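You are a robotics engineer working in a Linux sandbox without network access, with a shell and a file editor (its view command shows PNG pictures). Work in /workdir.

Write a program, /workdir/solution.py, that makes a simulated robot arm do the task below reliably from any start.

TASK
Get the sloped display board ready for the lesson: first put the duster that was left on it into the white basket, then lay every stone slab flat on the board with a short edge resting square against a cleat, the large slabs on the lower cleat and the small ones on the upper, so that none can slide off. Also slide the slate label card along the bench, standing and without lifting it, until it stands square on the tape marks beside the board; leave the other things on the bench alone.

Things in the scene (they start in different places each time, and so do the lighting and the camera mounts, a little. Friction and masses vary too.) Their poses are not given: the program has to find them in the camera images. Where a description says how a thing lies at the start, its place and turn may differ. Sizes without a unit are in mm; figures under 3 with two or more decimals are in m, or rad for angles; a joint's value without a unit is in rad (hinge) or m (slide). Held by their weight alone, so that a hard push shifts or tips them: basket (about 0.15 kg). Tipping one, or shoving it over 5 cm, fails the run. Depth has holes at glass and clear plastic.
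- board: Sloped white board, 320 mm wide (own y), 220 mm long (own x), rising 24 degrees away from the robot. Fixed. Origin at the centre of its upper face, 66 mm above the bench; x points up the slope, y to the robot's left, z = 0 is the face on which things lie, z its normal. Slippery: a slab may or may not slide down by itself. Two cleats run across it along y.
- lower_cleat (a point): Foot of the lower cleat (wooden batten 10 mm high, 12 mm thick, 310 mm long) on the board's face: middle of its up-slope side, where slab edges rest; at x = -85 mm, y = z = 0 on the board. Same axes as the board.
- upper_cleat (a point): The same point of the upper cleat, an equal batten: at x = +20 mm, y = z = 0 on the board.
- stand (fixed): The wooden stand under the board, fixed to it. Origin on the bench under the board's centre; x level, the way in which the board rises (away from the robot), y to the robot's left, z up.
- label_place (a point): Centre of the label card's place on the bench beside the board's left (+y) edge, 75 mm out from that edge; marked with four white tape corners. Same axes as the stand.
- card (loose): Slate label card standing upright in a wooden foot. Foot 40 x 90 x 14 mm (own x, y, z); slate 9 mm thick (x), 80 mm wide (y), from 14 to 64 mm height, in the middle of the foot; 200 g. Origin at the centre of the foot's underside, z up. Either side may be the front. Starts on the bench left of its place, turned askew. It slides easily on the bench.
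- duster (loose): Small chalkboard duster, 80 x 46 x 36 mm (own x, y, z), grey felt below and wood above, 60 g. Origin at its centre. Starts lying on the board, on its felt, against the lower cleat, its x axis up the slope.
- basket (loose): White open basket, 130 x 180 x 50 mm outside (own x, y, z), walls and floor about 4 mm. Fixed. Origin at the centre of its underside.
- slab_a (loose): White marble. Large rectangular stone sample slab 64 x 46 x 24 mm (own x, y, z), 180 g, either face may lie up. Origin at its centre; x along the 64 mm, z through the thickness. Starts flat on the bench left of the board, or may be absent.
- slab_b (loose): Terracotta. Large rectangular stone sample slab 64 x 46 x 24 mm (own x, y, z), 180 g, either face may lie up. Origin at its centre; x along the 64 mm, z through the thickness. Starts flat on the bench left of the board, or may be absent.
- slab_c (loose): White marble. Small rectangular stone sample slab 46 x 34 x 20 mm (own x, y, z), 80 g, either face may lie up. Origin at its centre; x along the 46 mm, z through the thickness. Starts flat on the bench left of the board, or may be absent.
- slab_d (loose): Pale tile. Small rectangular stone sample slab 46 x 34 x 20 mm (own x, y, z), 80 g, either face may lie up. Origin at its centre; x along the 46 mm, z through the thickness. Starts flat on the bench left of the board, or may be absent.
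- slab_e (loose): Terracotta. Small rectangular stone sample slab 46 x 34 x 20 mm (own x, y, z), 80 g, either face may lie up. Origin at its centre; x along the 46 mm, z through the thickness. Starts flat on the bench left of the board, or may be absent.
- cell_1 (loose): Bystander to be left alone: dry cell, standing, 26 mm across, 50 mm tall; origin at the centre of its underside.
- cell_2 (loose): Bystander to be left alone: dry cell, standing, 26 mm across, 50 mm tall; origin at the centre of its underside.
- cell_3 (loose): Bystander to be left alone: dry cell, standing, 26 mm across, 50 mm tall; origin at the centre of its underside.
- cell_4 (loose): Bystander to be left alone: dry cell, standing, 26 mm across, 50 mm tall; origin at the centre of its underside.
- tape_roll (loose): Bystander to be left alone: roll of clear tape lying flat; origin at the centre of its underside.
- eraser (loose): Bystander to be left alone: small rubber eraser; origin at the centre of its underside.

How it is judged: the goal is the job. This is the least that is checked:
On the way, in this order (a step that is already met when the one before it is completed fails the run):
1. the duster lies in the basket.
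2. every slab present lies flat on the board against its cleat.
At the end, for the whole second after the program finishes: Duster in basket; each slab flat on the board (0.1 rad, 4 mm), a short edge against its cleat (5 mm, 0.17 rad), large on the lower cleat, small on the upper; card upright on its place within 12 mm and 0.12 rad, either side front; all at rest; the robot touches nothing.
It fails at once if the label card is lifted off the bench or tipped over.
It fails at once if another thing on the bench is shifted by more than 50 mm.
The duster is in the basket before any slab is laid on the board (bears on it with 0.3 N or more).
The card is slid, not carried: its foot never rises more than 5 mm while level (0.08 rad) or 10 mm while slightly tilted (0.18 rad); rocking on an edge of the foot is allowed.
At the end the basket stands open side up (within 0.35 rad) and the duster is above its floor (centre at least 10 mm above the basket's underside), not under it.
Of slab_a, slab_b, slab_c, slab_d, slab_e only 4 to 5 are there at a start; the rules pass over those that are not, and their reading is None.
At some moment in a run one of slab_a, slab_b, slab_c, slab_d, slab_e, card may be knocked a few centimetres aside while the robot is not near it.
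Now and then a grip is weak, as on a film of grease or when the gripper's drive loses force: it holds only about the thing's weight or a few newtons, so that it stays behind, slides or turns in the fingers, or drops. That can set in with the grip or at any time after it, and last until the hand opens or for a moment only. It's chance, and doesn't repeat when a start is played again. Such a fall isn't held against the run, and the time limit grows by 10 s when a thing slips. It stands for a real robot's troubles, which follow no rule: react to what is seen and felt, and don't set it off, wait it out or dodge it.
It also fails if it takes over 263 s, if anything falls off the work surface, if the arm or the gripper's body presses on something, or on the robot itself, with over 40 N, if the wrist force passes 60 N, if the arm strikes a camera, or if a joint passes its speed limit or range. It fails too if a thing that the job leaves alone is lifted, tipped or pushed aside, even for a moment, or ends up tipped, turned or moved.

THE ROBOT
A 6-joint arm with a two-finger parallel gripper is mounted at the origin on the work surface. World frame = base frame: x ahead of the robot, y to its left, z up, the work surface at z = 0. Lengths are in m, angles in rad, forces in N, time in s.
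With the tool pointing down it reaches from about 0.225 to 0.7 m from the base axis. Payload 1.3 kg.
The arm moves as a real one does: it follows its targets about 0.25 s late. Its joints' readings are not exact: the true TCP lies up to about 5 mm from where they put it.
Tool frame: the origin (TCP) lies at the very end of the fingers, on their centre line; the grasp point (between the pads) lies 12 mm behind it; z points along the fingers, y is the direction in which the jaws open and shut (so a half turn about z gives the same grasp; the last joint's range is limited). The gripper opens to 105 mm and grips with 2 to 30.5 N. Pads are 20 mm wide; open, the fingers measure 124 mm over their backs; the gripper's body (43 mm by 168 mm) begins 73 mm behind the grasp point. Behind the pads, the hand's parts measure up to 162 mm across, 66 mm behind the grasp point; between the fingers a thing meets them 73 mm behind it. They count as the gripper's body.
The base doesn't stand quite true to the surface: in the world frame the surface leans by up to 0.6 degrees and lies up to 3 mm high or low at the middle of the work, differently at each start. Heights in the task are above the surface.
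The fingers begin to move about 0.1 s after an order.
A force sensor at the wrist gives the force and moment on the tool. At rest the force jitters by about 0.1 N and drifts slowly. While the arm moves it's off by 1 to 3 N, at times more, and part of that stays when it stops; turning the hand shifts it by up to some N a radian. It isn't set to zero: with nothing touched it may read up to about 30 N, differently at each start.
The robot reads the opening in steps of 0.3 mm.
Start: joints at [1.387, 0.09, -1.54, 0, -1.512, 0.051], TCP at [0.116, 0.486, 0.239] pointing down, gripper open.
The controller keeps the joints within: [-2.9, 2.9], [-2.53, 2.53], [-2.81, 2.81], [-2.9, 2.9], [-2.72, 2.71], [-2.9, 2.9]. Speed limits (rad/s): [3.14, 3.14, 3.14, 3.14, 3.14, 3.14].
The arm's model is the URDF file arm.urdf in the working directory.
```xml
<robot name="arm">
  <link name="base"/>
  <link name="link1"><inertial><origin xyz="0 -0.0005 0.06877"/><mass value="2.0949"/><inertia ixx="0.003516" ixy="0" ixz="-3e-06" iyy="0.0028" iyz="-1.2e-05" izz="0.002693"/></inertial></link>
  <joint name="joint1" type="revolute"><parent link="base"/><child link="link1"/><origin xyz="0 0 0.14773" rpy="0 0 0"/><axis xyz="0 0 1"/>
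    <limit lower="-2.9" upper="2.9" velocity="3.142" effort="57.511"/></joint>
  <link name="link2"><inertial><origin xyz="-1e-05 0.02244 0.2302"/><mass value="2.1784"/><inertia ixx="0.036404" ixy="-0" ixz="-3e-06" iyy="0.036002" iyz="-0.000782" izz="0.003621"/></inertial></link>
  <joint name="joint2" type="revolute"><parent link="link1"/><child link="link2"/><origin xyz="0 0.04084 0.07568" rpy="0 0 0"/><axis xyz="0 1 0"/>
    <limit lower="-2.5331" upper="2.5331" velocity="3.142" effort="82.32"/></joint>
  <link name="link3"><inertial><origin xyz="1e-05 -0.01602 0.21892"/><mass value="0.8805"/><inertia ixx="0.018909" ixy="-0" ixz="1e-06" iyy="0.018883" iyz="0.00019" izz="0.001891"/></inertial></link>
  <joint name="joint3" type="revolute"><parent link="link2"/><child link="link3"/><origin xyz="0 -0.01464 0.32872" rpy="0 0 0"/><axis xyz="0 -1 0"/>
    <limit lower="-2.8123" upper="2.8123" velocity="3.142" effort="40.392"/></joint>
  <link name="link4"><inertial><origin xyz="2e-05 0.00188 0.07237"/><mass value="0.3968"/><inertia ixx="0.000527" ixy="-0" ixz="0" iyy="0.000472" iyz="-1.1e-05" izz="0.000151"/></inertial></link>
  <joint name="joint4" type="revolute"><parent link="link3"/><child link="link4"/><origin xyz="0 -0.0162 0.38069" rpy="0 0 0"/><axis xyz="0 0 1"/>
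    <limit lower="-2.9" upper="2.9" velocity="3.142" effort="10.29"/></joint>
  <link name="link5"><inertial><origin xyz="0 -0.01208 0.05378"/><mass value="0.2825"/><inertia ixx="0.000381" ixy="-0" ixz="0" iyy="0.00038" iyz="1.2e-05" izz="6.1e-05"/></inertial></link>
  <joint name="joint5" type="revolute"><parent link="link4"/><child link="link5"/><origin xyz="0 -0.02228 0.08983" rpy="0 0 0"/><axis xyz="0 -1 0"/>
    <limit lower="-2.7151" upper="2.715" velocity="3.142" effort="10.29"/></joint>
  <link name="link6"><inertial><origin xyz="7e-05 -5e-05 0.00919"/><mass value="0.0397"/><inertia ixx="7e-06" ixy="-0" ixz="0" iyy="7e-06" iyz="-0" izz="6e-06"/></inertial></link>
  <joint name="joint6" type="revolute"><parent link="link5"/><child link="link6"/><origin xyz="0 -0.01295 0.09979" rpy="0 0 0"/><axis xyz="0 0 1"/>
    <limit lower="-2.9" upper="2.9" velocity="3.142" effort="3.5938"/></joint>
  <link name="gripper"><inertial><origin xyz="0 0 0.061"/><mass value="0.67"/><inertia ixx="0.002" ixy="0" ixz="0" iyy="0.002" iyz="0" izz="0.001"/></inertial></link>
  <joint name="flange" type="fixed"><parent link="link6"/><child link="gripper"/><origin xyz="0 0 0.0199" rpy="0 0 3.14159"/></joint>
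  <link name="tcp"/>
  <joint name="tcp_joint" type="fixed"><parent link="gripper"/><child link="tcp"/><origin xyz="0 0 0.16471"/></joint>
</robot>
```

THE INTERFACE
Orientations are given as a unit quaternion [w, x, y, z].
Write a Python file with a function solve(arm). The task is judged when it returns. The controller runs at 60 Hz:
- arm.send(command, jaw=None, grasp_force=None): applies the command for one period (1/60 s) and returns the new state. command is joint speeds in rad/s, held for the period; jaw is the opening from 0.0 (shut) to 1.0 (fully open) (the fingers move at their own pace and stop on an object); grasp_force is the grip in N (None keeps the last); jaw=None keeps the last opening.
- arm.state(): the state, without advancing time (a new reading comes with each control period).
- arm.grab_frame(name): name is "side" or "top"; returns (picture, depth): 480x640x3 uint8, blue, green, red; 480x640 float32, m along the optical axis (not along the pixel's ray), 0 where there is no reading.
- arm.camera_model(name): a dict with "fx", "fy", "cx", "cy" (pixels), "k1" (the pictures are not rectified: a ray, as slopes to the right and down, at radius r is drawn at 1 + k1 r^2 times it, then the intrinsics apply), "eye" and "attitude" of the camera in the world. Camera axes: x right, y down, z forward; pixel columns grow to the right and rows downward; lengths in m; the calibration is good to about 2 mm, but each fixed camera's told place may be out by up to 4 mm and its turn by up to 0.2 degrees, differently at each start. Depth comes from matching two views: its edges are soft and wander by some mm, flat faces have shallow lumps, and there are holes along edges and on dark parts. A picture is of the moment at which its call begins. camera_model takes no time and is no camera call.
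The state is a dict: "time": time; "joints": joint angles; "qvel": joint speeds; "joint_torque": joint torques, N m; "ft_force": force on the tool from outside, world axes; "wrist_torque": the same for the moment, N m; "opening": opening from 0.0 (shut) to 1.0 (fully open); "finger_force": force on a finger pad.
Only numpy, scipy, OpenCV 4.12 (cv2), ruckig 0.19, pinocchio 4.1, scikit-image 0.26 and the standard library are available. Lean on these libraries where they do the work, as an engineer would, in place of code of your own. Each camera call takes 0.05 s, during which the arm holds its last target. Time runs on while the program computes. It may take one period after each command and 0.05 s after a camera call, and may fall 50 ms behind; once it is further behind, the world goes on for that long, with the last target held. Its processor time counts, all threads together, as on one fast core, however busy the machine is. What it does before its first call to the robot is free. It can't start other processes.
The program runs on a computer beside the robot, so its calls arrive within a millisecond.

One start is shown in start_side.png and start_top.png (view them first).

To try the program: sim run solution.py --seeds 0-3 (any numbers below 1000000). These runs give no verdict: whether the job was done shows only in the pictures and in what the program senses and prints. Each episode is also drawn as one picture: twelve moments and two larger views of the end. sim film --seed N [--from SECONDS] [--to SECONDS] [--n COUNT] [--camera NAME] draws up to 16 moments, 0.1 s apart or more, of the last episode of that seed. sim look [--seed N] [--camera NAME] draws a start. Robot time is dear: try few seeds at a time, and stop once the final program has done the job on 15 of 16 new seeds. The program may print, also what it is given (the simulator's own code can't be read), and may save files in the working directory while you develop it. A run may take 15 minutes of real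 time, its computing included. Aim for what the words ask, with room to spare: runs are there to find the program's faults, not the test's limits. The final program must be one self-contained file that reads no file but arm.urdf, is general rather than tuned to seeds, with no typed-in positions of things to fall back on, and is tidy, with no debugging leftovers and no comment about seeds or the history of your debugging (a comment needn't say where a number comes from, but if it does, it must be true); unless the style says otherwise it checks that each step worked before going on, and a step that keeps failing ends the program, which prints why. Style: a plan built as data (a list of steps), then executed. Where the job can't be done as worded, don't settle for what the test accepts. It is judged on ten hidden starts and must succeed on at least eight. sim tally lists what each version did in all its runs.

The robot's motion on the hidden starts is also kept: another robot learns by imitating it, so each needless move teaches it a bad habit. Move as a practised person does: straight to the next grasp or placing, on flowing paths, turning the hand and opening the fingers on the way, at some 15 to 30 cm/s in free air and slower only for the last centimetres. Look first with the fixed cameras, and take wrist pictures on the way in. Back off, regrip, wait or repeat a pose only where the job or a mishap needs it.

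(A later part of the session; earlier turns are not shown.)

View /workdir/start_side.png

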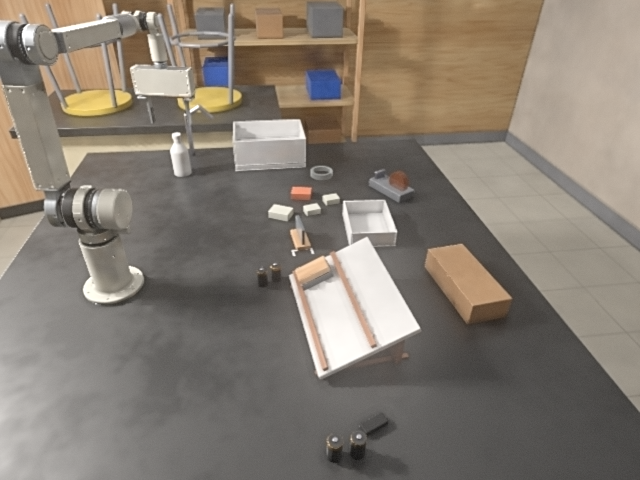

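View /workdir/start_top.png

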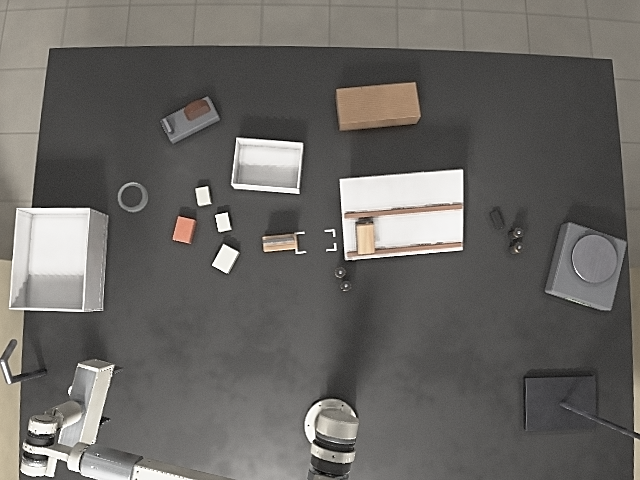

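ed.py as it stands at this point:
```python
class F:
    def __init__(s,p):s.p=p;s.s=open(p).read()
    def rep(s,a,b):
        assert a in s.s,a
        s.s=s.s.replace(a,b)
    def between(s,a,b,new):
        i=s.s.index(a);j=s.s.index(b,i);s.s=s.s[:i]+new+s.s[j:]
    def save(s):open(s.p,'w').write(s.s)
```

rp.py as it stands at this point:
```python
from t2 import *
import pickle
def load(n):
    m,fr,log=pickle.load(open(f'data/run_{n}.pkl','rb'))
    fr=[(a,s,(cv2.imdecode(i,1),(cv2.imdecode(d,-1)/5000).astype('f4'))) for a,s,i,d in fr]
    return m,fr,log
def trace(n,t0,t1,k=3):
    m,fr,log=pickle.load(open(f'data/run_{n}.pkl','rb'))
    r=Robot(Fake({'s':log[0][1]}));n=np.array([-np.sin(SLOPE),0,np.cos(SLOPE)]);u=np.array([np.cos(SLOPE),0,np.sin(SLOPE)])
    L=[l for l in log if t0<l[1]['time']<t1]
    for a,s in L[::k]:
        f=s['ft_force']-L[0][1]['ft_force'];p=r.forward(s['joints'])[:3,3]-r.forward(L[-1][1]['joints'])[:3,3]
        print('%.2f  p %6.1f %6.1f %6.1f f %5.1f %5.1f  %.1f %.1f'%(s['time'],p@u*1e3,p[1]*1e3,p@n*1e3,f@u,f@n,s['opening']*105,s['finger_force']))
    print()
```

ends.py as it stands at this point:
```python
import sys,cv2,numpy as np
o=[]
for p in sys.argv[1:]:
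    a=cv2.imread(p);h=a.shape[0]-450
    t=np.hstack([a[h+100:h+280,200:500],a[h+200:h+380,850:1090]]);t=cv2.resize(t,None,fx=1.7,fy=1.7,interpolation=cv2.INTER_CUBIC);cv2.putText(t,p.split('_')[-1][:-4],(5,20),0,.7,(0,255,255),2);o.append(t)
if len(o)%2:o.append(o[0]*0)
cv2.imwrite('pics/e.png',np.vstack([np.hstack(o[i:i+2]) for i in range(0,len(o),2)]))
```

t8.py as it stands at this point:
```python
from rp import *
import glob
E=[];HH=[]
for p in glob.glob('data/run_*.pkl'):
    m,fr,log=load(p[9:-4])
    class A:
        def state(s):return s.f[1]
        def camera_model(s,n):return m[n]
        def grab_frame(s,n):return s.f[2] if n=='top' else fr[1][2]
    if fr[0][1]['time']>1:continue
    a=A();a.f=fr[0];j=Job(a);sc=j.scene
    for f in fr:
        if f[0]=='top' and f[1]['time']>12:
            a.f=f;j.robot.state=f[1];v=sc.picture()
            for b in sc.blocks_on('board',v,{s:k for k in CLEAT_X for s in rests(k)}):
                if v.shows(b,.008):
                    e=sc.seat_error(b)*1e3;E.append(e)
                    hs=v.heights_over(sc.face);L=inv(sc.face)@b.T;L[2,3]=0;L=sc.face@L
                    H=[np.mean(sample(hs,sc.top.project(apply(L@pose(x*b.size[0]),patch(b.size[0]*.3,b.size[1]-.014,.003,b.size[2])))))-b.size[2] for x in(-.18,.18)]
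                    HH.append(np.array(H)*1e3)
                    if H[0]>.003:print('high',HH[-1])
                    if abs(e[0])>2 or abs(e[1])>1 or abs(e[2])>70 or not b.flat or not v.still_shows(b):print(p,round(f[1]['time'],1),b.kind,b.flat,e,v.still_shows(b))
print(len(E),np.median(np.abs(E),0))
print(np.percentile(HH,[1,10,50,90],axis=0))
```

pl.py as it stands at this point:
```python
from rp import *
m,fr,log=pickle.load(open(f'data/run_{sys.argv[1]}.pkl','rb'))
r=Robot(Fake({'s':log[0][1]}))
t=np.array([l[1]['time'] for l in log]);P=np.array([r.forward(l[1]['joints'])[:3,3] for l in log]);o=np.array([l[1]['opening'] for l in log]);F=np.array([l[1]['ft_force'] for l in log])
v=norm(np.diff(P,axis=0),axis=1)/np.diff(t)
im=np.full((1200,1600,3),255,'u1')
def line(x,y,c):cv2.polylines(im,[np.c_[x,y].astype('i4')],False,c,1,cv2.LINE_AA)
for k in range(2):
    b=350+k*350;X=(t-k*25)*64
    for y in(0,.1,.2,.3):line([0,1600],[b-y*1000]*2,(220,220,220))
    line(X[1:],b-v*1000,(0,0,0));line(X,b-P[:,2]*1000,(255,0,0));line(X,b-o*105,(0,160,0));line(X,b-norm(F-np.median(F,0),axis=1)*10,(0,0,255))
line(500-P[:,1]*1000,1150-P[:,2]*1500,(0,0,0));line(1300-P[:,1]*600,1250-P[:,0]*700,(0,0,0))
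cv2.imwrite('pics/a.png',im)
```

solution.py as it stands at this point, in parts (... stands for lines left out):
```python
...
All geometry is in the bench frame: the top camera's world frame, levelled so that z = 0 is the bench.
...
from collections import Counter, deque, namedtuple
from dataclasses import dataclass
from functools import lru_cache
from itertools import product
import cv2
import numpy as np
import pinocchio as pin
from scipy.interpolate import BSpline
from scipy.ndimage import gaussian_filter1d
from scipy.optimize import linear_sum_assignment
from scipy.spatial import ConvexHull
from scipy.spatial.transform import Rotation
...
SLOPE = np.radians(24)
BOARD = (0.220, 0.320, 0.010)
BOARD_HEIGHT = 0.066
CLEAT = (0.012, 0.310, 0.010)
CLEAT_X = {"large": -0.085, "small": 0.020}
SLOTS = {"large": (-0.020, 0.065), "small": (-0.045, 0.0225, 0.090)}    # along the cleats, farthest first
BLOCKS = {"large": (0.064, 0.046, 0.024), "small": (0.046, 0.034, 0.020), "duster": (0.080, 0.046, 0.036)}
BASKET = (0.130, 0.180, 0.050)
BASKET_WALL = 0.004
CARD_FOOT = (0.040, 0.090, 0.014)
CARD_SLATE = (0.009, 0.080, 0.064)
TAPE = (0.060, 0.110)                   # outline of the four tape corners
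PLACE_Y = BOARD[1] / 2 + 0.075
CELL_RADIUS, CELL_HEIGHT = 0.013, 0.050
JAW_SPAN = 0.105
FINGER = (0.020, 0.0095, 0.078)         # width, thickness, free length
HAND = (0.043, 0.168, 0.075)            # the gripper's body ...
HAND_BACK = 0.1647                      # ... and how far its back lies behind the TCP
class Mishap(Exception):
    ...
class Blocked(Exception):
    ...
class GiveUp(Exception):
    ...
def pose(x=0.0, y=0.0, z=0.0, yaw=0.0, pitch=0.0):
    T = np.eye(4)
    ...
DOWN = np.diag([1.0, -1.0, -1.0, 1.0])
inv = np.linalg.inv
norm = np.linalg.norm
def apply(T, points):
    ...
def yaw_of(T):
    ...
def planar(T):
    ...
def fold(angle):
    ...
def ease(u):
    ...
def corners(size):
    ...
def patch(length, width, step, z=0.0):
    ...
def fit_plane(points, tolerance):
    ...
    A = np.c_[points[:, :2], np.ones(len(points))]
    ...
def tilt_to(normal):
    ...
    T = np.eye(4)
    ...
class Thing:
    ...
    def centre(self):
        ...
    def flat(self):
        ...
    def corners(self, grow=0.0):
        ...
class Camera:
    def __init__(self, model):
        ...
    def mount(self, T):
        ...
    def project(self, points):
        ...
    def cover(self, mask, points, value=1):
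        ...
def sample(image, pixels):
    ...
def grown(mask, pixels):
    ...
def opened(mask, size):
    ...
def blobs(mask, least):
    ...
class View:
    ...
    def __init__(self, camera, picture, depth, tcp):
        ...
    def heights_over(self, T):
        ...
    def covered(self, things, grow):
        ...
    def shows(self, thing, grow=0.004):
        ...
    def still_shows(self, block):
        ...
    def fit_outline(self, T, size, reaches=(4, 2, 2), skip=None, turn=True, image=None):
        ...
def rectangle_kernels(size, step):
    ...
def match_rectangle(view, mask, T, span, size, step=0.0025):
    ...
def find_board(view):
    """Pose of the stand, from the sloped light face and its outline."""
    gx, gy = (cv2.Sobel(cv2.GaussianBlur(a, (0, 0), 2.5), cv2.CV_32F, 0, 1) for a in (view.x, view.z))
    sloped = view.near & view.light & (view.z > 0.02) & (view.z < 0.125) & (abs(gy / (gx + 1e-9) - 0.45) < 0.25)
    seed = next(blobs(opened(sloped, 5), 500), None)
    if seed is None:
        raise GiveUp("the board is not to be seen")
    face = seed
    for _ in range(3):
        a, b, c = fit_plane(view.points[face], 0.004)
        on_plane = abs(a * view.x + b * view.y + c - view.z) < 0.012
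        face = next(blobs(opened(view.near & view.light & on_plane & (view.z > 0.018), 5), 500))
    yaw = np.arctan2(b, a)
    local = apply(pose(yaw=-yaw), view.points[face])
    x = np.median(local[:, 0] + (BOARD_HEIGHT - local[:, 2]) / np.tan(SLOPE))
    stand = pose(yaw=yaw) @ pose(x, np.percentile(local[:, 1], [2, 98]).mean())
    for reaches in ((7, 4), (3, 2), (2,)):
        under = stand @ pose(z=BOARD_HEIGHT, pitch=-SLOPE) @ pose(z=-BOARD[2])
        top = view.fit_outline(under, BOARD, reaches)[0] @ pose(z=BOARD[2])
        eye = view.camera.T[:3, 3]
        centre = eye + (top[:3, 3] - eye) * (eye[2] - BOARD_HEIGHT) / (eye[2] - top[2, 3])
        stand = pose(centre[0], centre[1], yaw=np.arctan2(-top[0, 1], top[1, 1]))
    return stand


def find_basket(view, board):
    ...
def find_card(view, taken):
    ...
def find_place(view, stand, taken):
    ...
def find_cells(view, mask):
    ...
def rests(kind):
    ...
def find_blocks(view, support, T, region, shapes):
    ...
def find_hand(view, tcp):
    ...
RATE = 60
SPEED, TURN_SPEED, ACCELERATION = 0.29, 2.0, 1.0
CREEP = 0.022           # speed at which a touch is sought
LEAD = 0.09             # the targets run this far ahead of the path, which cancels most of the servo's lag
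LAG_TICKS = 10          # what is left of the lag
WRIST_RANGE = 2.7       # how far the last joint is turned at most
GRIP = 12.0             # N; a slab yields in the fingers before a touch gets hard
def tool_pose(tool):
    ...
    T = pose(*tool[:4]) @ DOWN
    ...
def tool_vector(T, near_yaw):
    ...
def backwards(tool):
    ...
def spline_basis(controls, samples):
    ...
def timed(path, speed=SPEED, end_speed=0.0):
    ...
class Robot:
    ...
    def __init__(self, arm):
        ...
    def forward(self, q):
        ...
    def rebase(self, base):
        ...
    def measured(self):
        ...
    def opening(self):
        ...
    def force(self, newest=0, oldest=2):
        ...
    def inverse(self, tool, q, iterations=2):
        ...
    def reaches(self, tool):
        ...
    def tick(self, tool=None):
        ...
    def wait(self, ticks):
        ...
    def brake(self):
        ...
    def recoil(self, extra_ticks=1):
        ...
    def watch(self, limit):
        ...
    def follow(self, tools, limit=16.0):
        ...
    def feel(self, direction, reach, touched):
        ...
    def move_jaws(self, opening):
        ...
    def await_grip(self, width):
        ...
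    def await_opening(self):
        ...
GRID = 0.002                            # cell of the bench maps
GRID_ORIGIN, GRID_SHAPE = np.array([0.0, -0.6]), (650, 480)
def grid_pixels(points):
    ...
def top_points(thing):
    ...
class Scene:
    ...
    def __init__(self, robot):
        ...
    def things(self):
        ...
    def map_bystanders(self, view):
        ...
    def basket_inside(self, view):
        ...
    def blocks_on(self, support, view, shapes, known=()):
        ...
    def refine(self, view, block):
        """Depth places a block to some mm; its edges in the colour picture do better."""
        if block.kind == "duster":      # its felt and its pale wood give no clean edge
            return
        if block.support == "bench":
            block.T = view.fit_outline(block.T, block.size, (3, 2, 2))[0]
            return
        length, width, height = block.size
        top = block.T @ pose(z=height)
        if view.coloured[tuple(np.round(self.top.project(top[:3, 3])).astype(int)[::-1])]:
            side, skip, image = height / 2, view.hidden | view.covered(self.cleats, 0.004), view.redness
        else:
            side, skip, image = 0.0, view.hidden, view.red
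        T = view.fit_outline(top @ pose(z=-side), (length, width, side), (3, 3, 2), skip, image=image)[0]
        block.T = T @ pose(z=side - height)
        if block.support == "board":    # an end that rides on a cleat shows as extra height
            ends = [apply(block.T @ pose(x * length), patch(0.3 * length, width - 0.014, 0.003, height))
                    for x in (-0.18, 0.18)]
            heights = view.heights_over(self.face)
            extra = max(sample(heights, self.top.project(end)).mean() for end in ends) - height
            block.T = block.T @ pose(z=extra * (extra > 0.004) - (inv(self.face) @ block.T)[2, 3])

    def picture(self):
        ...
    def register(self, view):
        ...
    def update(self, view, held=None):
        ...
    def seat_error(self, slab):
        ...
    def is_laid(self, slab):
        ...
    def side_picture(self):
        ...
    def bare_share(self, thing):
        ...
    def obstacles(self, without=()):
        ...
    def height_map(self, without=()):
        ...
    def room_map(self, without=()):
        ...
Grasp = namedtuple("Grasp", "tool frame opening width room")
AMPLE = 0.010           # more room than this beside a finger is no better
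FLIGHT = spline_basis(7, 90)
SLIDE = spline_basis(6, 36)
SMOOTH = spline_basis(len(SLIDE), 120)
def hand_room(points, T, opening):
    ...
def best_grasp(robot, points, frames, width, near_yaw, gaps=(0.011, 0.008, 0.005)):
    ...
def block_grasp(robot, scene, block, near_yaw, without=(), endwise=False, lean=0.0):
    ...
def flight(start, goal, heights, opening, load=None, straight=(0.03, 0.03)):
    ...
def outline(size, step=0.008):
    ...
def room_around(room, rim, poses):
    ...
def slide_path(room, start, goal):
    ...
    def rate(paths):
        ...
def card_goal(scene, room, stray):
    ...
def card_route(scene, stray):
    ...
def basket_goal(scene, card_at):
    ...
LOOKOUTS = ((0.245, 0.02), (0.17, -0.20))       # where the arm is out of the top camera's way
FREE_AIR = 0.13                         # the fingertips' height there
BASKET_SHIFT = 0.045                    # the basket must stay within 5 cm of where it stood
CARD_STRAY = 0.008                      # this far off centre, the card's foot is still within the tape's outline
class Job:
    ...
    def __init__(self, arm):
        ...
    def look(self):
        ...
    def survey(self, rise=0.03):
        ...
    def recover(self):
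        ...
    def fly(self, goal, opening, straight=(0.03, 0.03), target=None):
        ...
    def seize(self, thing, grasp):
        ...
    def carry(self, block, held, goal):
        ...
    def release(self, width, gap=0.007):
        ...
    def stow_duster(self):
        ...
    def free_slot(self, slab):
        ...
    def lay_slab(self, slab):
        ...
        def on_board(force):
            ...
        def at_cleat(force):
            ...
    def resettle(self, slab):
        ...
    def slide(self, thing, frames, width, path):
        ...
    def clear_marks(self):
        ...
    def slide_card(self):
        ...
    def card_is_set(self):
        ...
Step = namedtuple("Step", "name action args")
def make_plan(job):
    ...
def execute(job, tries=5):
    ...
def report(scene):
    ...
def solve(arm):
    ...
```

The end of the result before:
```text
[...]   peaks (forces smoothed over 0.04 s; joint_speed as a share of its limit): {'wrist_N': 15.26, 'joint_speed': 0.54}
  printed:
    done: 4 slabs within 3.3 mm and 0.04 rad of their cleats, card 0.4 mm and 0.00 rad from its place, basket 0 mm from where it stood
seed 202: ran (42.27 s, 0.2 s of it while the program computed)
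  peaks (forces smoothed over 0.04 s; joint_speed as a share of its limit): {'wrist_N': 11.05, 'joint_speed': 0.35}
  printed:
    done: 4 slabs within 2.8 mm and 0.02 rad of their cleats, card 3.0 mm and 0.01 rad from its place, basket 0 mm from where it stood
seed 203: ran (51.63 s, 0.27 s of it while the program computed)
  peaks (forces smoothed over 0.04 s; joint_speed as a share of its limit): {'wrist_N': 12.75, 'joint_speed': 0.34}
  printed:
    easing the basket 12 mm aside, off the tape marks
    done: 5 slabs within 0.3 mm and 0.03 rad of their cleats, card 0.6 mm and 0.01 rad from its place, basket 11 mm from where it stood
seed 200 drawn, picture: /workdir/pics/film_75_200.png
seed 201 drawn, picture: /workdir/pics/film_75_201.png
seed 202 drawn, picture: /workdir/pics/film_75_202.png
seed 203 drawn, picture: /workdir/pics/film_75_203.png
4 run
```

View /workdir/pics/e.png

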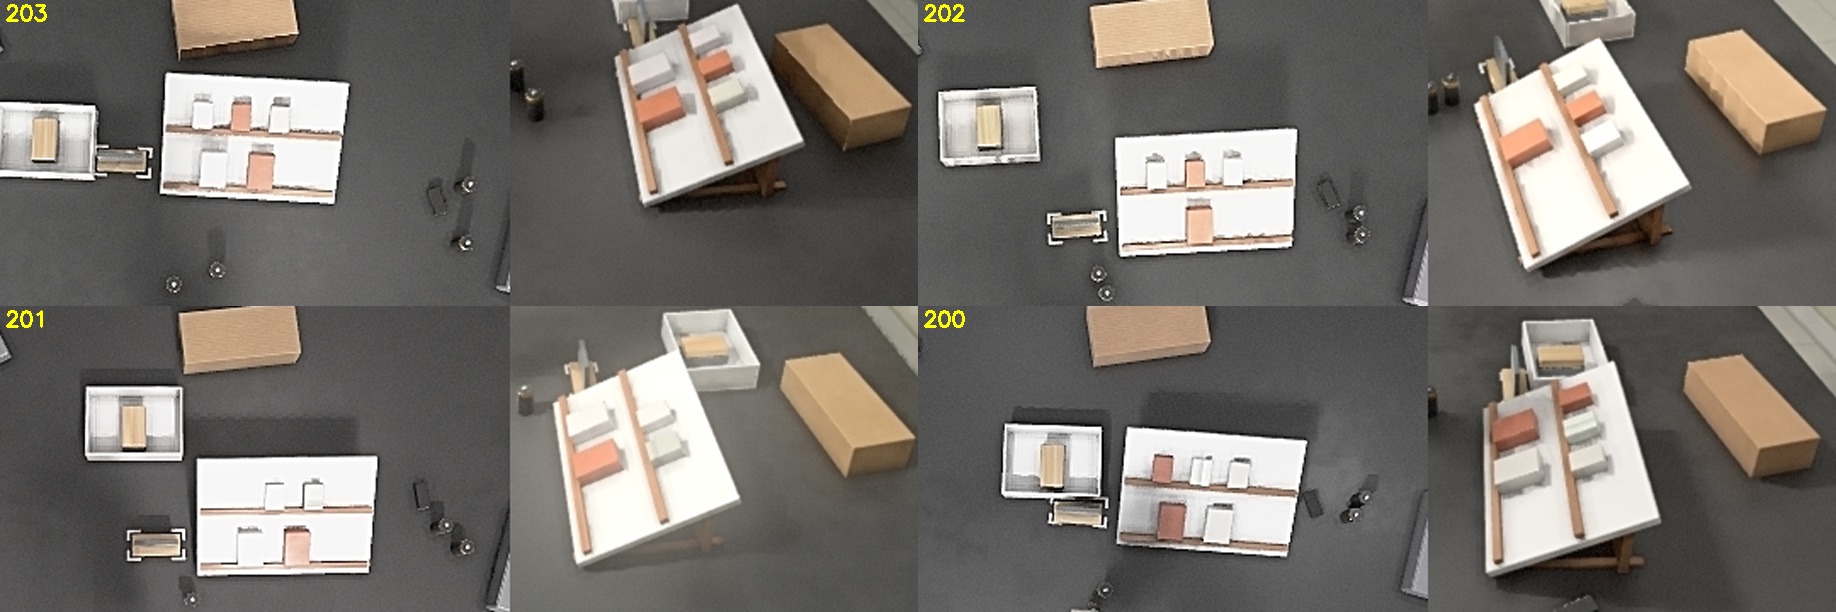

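```bash
cd /workdir; python3 - <<'E'
from ed import F
f=F('solution.py')
f.rep("    seed = next(blobs","    face = next(blobs");f.rep("if seed is None","if face is None");f.rep("    face = seed\n","");f.save()
E
rm -f data/run_*; cat solution.py dbg_tail.py > dev.py; sim run dev.py --seeds 201 | tail -4; python3 - <<'E'
from rp import *
import glob
m,fr,log=load(glob.glob('data/run_*')[0][9:-4])
class A:
    def state(s):return s.f[1]
    def camera_model(s,n):return m[n]
    def grab_frame(s,n):return s.f[2] if n=='top' else fr[1][2]
a=A();a.f=fr[0];j=Job(a);sc=j.scene
a.f=[f for f in fr if f[0]=='top'][-1];j.robot.state=a.f[1];v=sc.picture()
for b in sc.blocks_on('board',v,{BLOCKS[k]:k for k in CLEAT_X}):print(b.kind,sc.seat_error(b)*1e3,(inv(sc.face)@b.T)[1,3]*1e3)
x,y=np.meshgrid(np.arange(-100,90)[::-1]*.001,np.arange(-80,130)[::-1]*.001,indexing='ij')
im=np.dstack([sample(c.astype('f4'),sc.top.project(apply(sc.face,np.dstack([x,y,np.where(x<0,.024,.02)])))) for c in cv2.split(a.f[2][0])]).astype('u1')
im=cv2.resize(im,None,fx=4,fy=4)
for xx in(-85,-21,20,66):im[(89-xx)*4+2,::6]=(0,255,0)
g=[f for f in fr if f[0]=='side'][-1][2][0];c=np.round(sc.side.project(sc.face[:3,3])).astype(int)
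cv2.imwrite('pics/a.png',np.hstack([im,cv2.resize(g[c[1]-60:c[1]+35,c[0]-60:c[0]+40],(800,760),interpolation=cv2.INTER_CUBIC)]))
E
```

View /workdir/pics/a.png

```text
    done: 4 slabs within 3.2 mm and 0.03 rad of their cleats, card 0.6 mm and 0.00 rad from its place, basket 0 mm from where it stood
    data/run_3616092.pkl
seed 201 drawn, picture: /workdir/pics/film_76_201.png
1 run
large [  3.2   0.  -16.2] -19.229424083123003
large [ 1.4  0.  12.1] 64.35404933537595
small [  0.7   0.  -19.6] -45.53115644783715
small [  1.    0.  -35.6] 21.763060603774864
```

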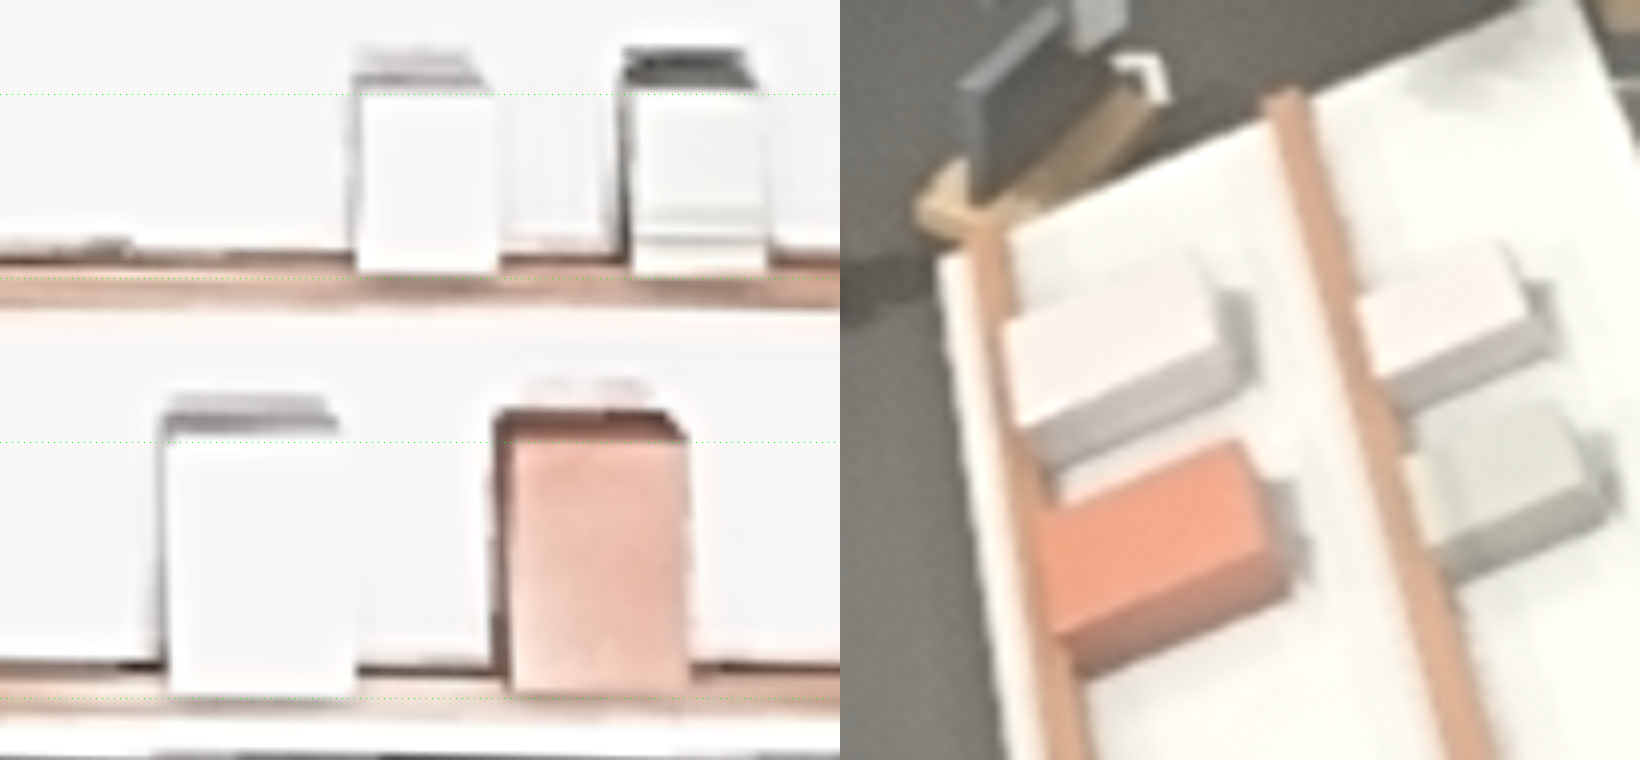

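```bash
cd /workdir; python3 - <<'E'
from ed import F
f=F('solution.py')
f.rep("            side, skip, image = height / 2,","            # The sides of a terracotta slab are red too, though fainter than its top.\n            side, skip, image = 0.7 * height,");f.save()
E
sim run solution.py --seeds 300-307 | grep -v -E " s  (lay|put|make|slide|look)|drawn|printed"; python3 ends.py $(ls -t pics/film_* | head -8 | sort)
```

View /workdir/pics/e.png

```text
seed 300: ran (50.81 s, 0.19 s of it while the program computed)
  peaks (forces smoothed over 0.04 s; joint_speed as a share of its limit): {'wrist_N': 20.01, 'joint_speed': 0.35}
      42.3 s  mishap: the hand met something in its way
    done: 4 slabs within 1.3 mm and 0.02 rad of their cleats, card 0.3 mm and 0.00 rad from its place, basket 0 mm from where it stood
seed 301: ran (44.28 s, 0.22 s of it while the program computed)
  peaks (forces smoothed over 0.04 s; joint_speed as a share of its limit): {'wrist_N': 13.7, 'joint_speed': 0.61}
    done: 5 slabs within 0.6 mm and 0.03 rad of their cleats, card 0.8 mm and 0.01 rad from its place, basket 0 mm from where it stood
seed 302: ran (54.8 s, 0.2 s of it while the program computed)
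  peaks (forces smoothed over 0.04 s; joint_speed as a share of its limit): {'wrist_N': 11.22, 'joint_speed': 0.46}
    done: 5 slabs within 1.1 mm and 0.02 rad of their cleats, card 3.3 mm and 0.00 rad from its place, basket 0 mm from where it stood
seed 303: ran (54.29 s, 0.21 s of it while the program computed)
  peaks (forces smoothed over 0.04 s; joint_speed as a share of its limit): {'wrist_N': 13.0, 'joint_speed': 0.56}
      10.3 s  mishap: it slipped out of the fingers
    done: 5 slabs within 2.6 mm and 0.03 rad of their cleats, card 2.5 mm and 0.00 rad from its place, basket 0 mm from where it stood
seed 304: ran (42.19 s, 0.17 s of it while the program computed)
  peaks (forces smoothed over 0.04 s; joint_speed as a share of its limit): {'wrist_N': 10.23, 'joint_speed': 0.34}
    done: 4 slabs within 1.3 mm and 0.02 rad of their cleats, card 1.8 mm and 0.02 rad from its place, basket 0 mm from where it stood
seed 305: ran (57.63 s, 0.19 s of it while the program computed)
  peaks (forces smoothed over 0.04 s; joint_speed as a share of its limit): {'wrist_N': 10.62, 'joint_speed': 0.4}
      37.8 s  mishap: it slipped out of the fingers
    easing the basket 24 mm aside, off the tape marks
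    done: 5 slabs within 1.2 mm and 0.04 rad of their cleats, card 1.4 mm and 0.01 rad from its place, basket 22 mm from where it stood
seed 306: ran (46.25 s, 0.2 s of it while the program computed)
  peaks (forces smoothed over 0.04 s; joint_speed as a share of its limit): {'wrist_N': 7.92, 'joint_speed': 0.42}
    done: 4 slabs within 1.0 mm and 0.02 rad of their cleats, card 1.8 mm and 0.01 rad from its place, basket 0 mm from where it stood
seed 307: ran (56.83 s, 0.19 s of it while the program computed)
  peaks (forces smoothed over 0.04 s; joint_speed as a share of its limit): {'wrist_N': 11.99, 'joint_speed': 0.6}
      18.4 s  mishap: it slipped out of the fingers
    done: 5 slabs within 1.5 mm and 0.04 rad of their cleats, card 3.1 mm and 0.02 rad from its place, basket 0 mm from where it stood
8 run
```

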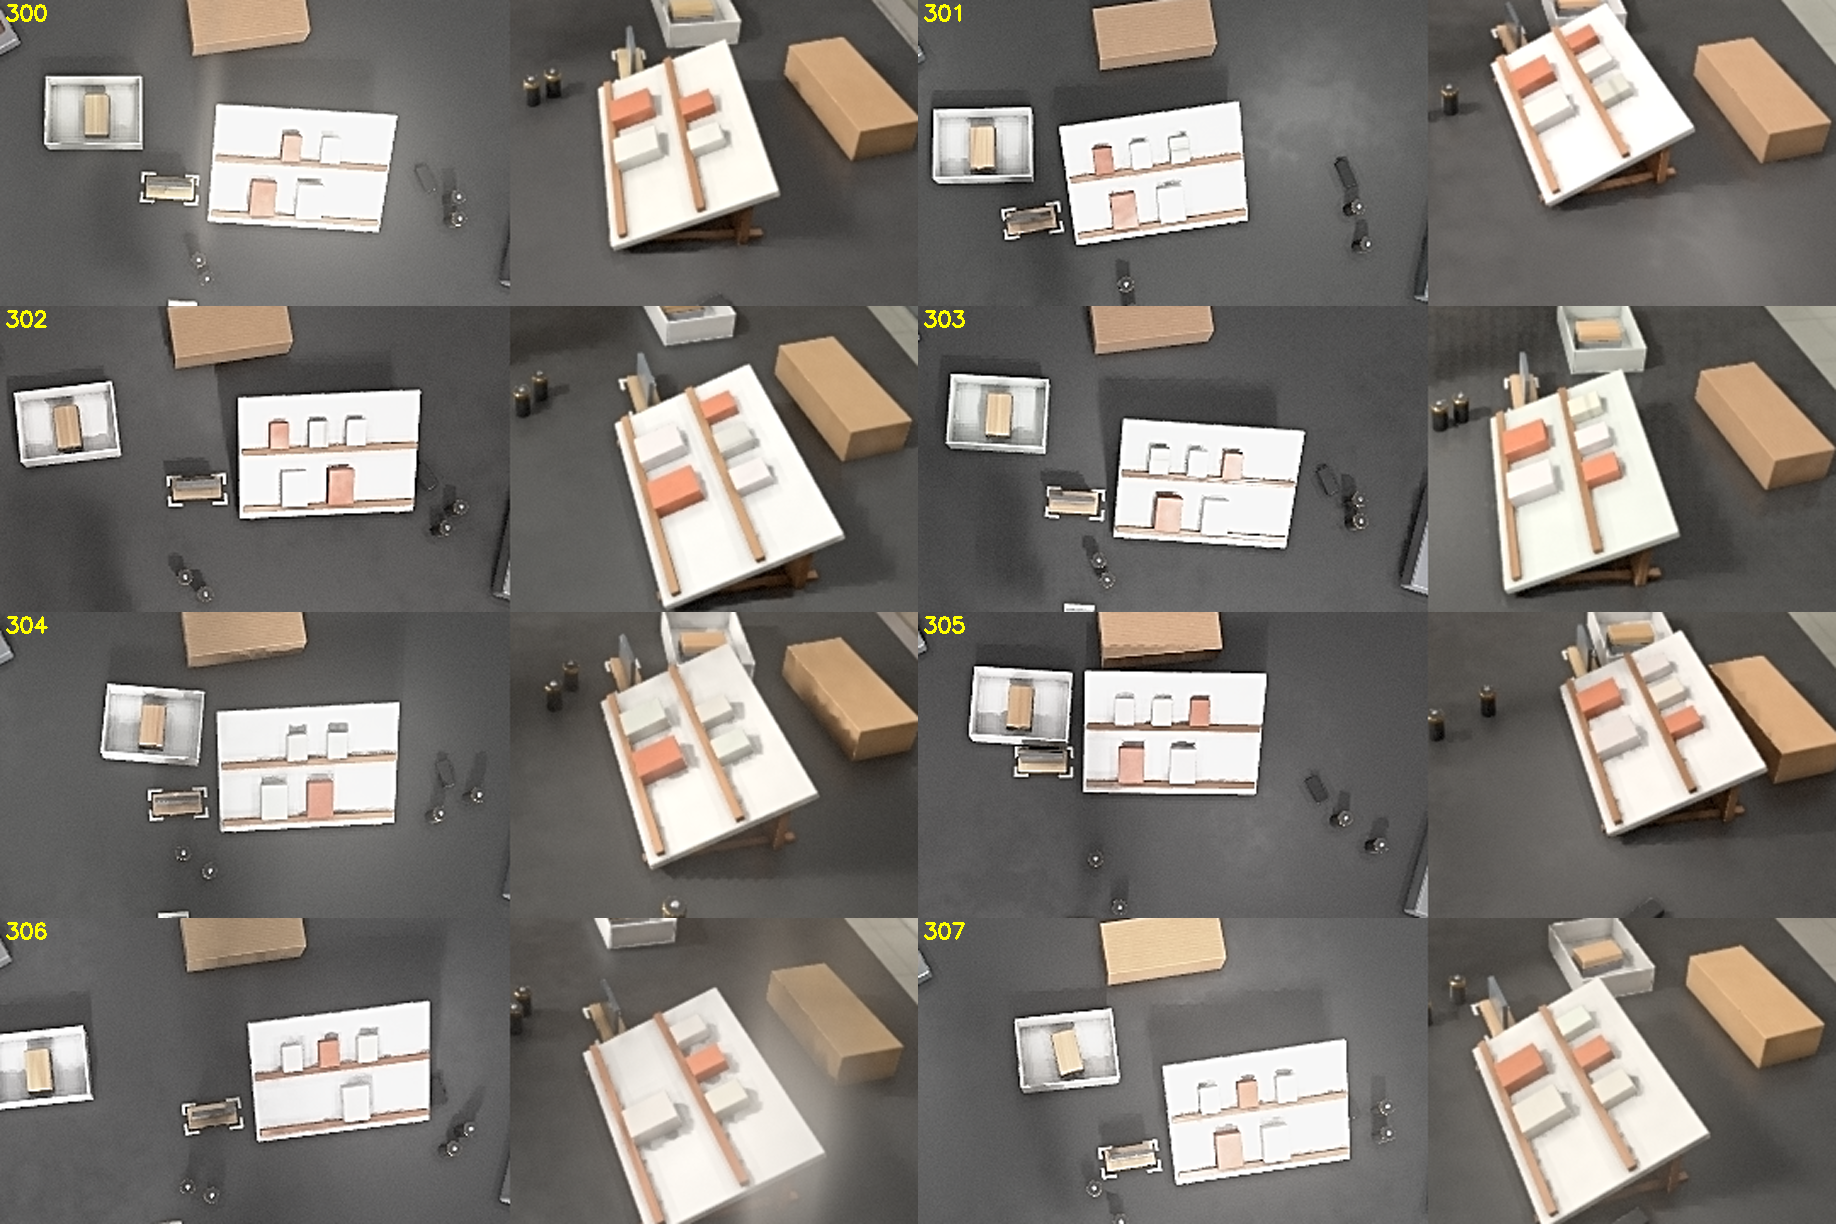

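```bash
cd /workdir; sim film --seed 300 --from 40.5 --to 43.5 --n 12; cat solution.py dbg_tail.py > dev.py; rm data/run_*; sim run dev.py --seeds 300 | tail -12
```

```text
picture: /workdir/pics/part_0_300.png
      19.6 s  lay small slab 3
      27.1 s  lay large slab 2
      34.4 s  make room on the tape marks
      34.4 s  slide the card onto the marks
      38.5 s  look the work over
      40.7 s  make room on the tape marks
      40.7 s  slide the card onto the marks
      42.4 s  mishap: the hand met something in its way
    done: 4 slabs within 0.8 mm and 0.05 rad of their cleats, card 3.8 mm and 0.05 rad from its place, basket 0 mm from where it stood
    data/run_3812476.pkl
seed 300 drawn, picture: /workdir/pics/film_85_300.png
1 run
```

```bash
cd /workdir; python3 - <<'E'
from rp import *
m,fr,log=load(3812476);r=Robot(Fake({'s':log[0][1]}))
f0=None
for a,s in [l for l in log if 36.6<l[1]['time']<38.7 or 41.6<l[1]['time']<42.8][::4]:
    f0=s['ft_force'] if f0 is None else f0
    T=r.forward(s['joints']);print('%.2f'%s['time'],T[:3,3]*1e3,'%.2f'%yaw_of(T),s['ft_force']-f0,'%.1f %.1f'%(s['opening']*105,s['finger_force']))
tops=[f for f in fr if f[0]=='top']
cv2.imwrite('pics/a.png',np.hstack([cv2.resize(f[2][0][170:290,220:360],None,fx=3,fy=3,interpolation=cv2.INTER_CUBIC) for f in (tops[0],tops[-4],tops[-2],tops[-1])]));print([f[1]['time'] for f in tops[-4:]])
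E
```

View /workdir/pics/a.png

View /workdir/pics/part_0_300.png

```text
36.61 [509.6 144.6  49.7] -1.64 [0. 0. 0.] 29.1 0.0
36.67 [509.2 145.   42.9] -1.65 [-0.4 -1.4  0.3] 29.1 0.0
36.74 [508.5 145.2  37.4] -1.65 [-0.1  0.5 -0.9] 29.1 0.0
36.81 [508.1 145.3  33.7] -1.65 [-0.  -0.8 -0.4] 29.1 0.0
36.88 [507.9 145.5  31.2] -1.65 [-0.4  0.1 -0.3] 29.1 0.0
36.94 [507.7 145.6  29.7] -1.65 [-0.4 -0.  -0. ] 29.1 0.0
37.01 [507.6 145.8  29.1] -1.65 [-0.5 -0.3 -0.2] 28.1 0.0
37.12 [507.6 145.9  28.7] -1.65 [ 2.5 -0.7 -0.3] 8.8 13.0
37.19 [507.6 146.   28.7] -1.65 [-0.7 -0.2  0.5] 8.8 12.0
37.26 [507.6 146.   28.7] -1.65 [-0.6 -0.1  0.6] 8.8 12.0
37.33 [507.6 146.   28.7] -1.65 [-0.5 -0.2  0.6] 8.8 12.0
37.39 [507.7 145.7  28.7] -1.64 [-0.8  0.8  0.8] 8.8 12.0
37.46 [508.6 142.6  28.7] -1.64 [-0.4  0.2  0.2] 8.8 12.0
37.52 [510.6 135.5  28.7] -1.64 [-1.3  1.5  2.7] 8.8 12.0
37.59 [513.  126.4  28.7] -1.64 [-1.5  2.9  6.2] 8.8 12.0
37.66 [515.6 116.6  28.6] -1.64 [-0.5  1.7  6.1] 8.8 12.0
37.73 [518.4 106.8  28.6] -1.65 [-0.6  2.4  7.1] 8.8 12.0
37.79 [521.1  97.   28.6] -1.65 [-1.   1.6  6.6] 8.8 12.0
37.86 [523.7  87.3  28.6] -1.65 [-2.   1.7  5.8] 8.8 12.0
37.92 [526.4  77.7  28.6] -1.65 [-1.7  2.   4.9] 8.8 12.0
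37.99 [529.   68.   28.6] -1.65 [-1.   1.6  5. ] 8.8 12.0
38.06 [531.5  58.6  28.6] -1.65 [-1.4  1.1  4.7] 8.8 12.0
38.12 [533.8  50.2  28.6] -1.65 [0.4 0.3 5.4] 8.8 12.0
38.19 [535.7  43.3  28.6] -1.65 [-0.6  1.   4.1] 8.8 12.0
38.26 [537.3  37.9  28.6] -1.65 [-1.1  0.4  4.2] 8.8 12.0
38.33 [538.5  33.9  28.7] -1.65 [-0.8  0.8  5. ] 8.8 12.0
38.39 [539.3  31.3  28.7] -1.65 [-0.6  0.8  4.1] 8.8 12.0
38.46 [539.8  29.7  28.7] -1.65 [-1.1  0.5  3.3] 8.8 12.0
38.52 [540.   29.1  28.7] -1.65 [-0.9  0.7  3.5] 8.8 12.0
38.59 [540.   28.9  28.7] -1.65 [-0.8  0.8  3.5] 8.8 12.0
38.66 [539.7  28.6  28. ] -1.65 [-0.3 -0.3 -0.1] 16.6 0.0
41.62 [374.1  25.4 128.4] -1.80 [-0.1  0.1  1. ] 29.1 0.0
41.69 [393.   26.4 126.5] -1.82 [ 0.9  1.1 -0.6] 29.1 0.0
41.76 [411.9  27.4 124.1] -1.84 [-0.7 -0.8 -0.2] 29.1 0.0
41.83 [430.7  28.4 121.2] -1.87 [-2.1 -0.7  0.6] 29.1 0.0
41.89 [449.5  29.4 117.7] -1.89 [-2.2 -1.1  0.5] 29.1 0.0
41.96 [468.1  30.4 113.3] -1.91 [0.6 0.1 0.3] 29.1 0.0
42.08 [499.4  32.1 102.4] -1.95 [-0.4 -0.3 -0.1] 29.1 0.0
42.14 [513.8  32.8  93.6] -1.97 [ 1.4  0.1 -0.9] 29.1 0.0
42.21 [523.3  33.3  84.6] -1.98 [ 0.5 -0.9  0.2] 29.1 0.0
42.27 [529.1  33.6  74.5] -1.98 [ 0.9 -0.4  0.1] 29.1 0.0
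42.34 [532.2  33.6  65. ] -1.99 [-7.2 -0.9 20. ] 29.1 12.0
42.41 [536.2  33.7  58.9] -1.99 [-0.9 -0.7 -1.1] 29.1 0.0
42.48 [534.7  33.5  50.8] -1.99 [-0.4 -0.3 -1.9] 29.1 0.4
42.54 [530.4  33.   55.2] -1.98 [-0.9 -0.   0.3] 29.1 0.0
42.61 [528.5  32.6  66. ] -1.98 [ 0.1 -0.7  0.1] 29.1 0.0
42.67 [526.1  32.2  75.5] -1.98 [-1.   0.4 -0.4] 29.1 0.0
42.74 [524.4  31.8  85.3] -1.98 [ 0.3  0.  -0.7] 29.1 0.0
[34.4583, 37.0583, 40.725, 44.2917]
```

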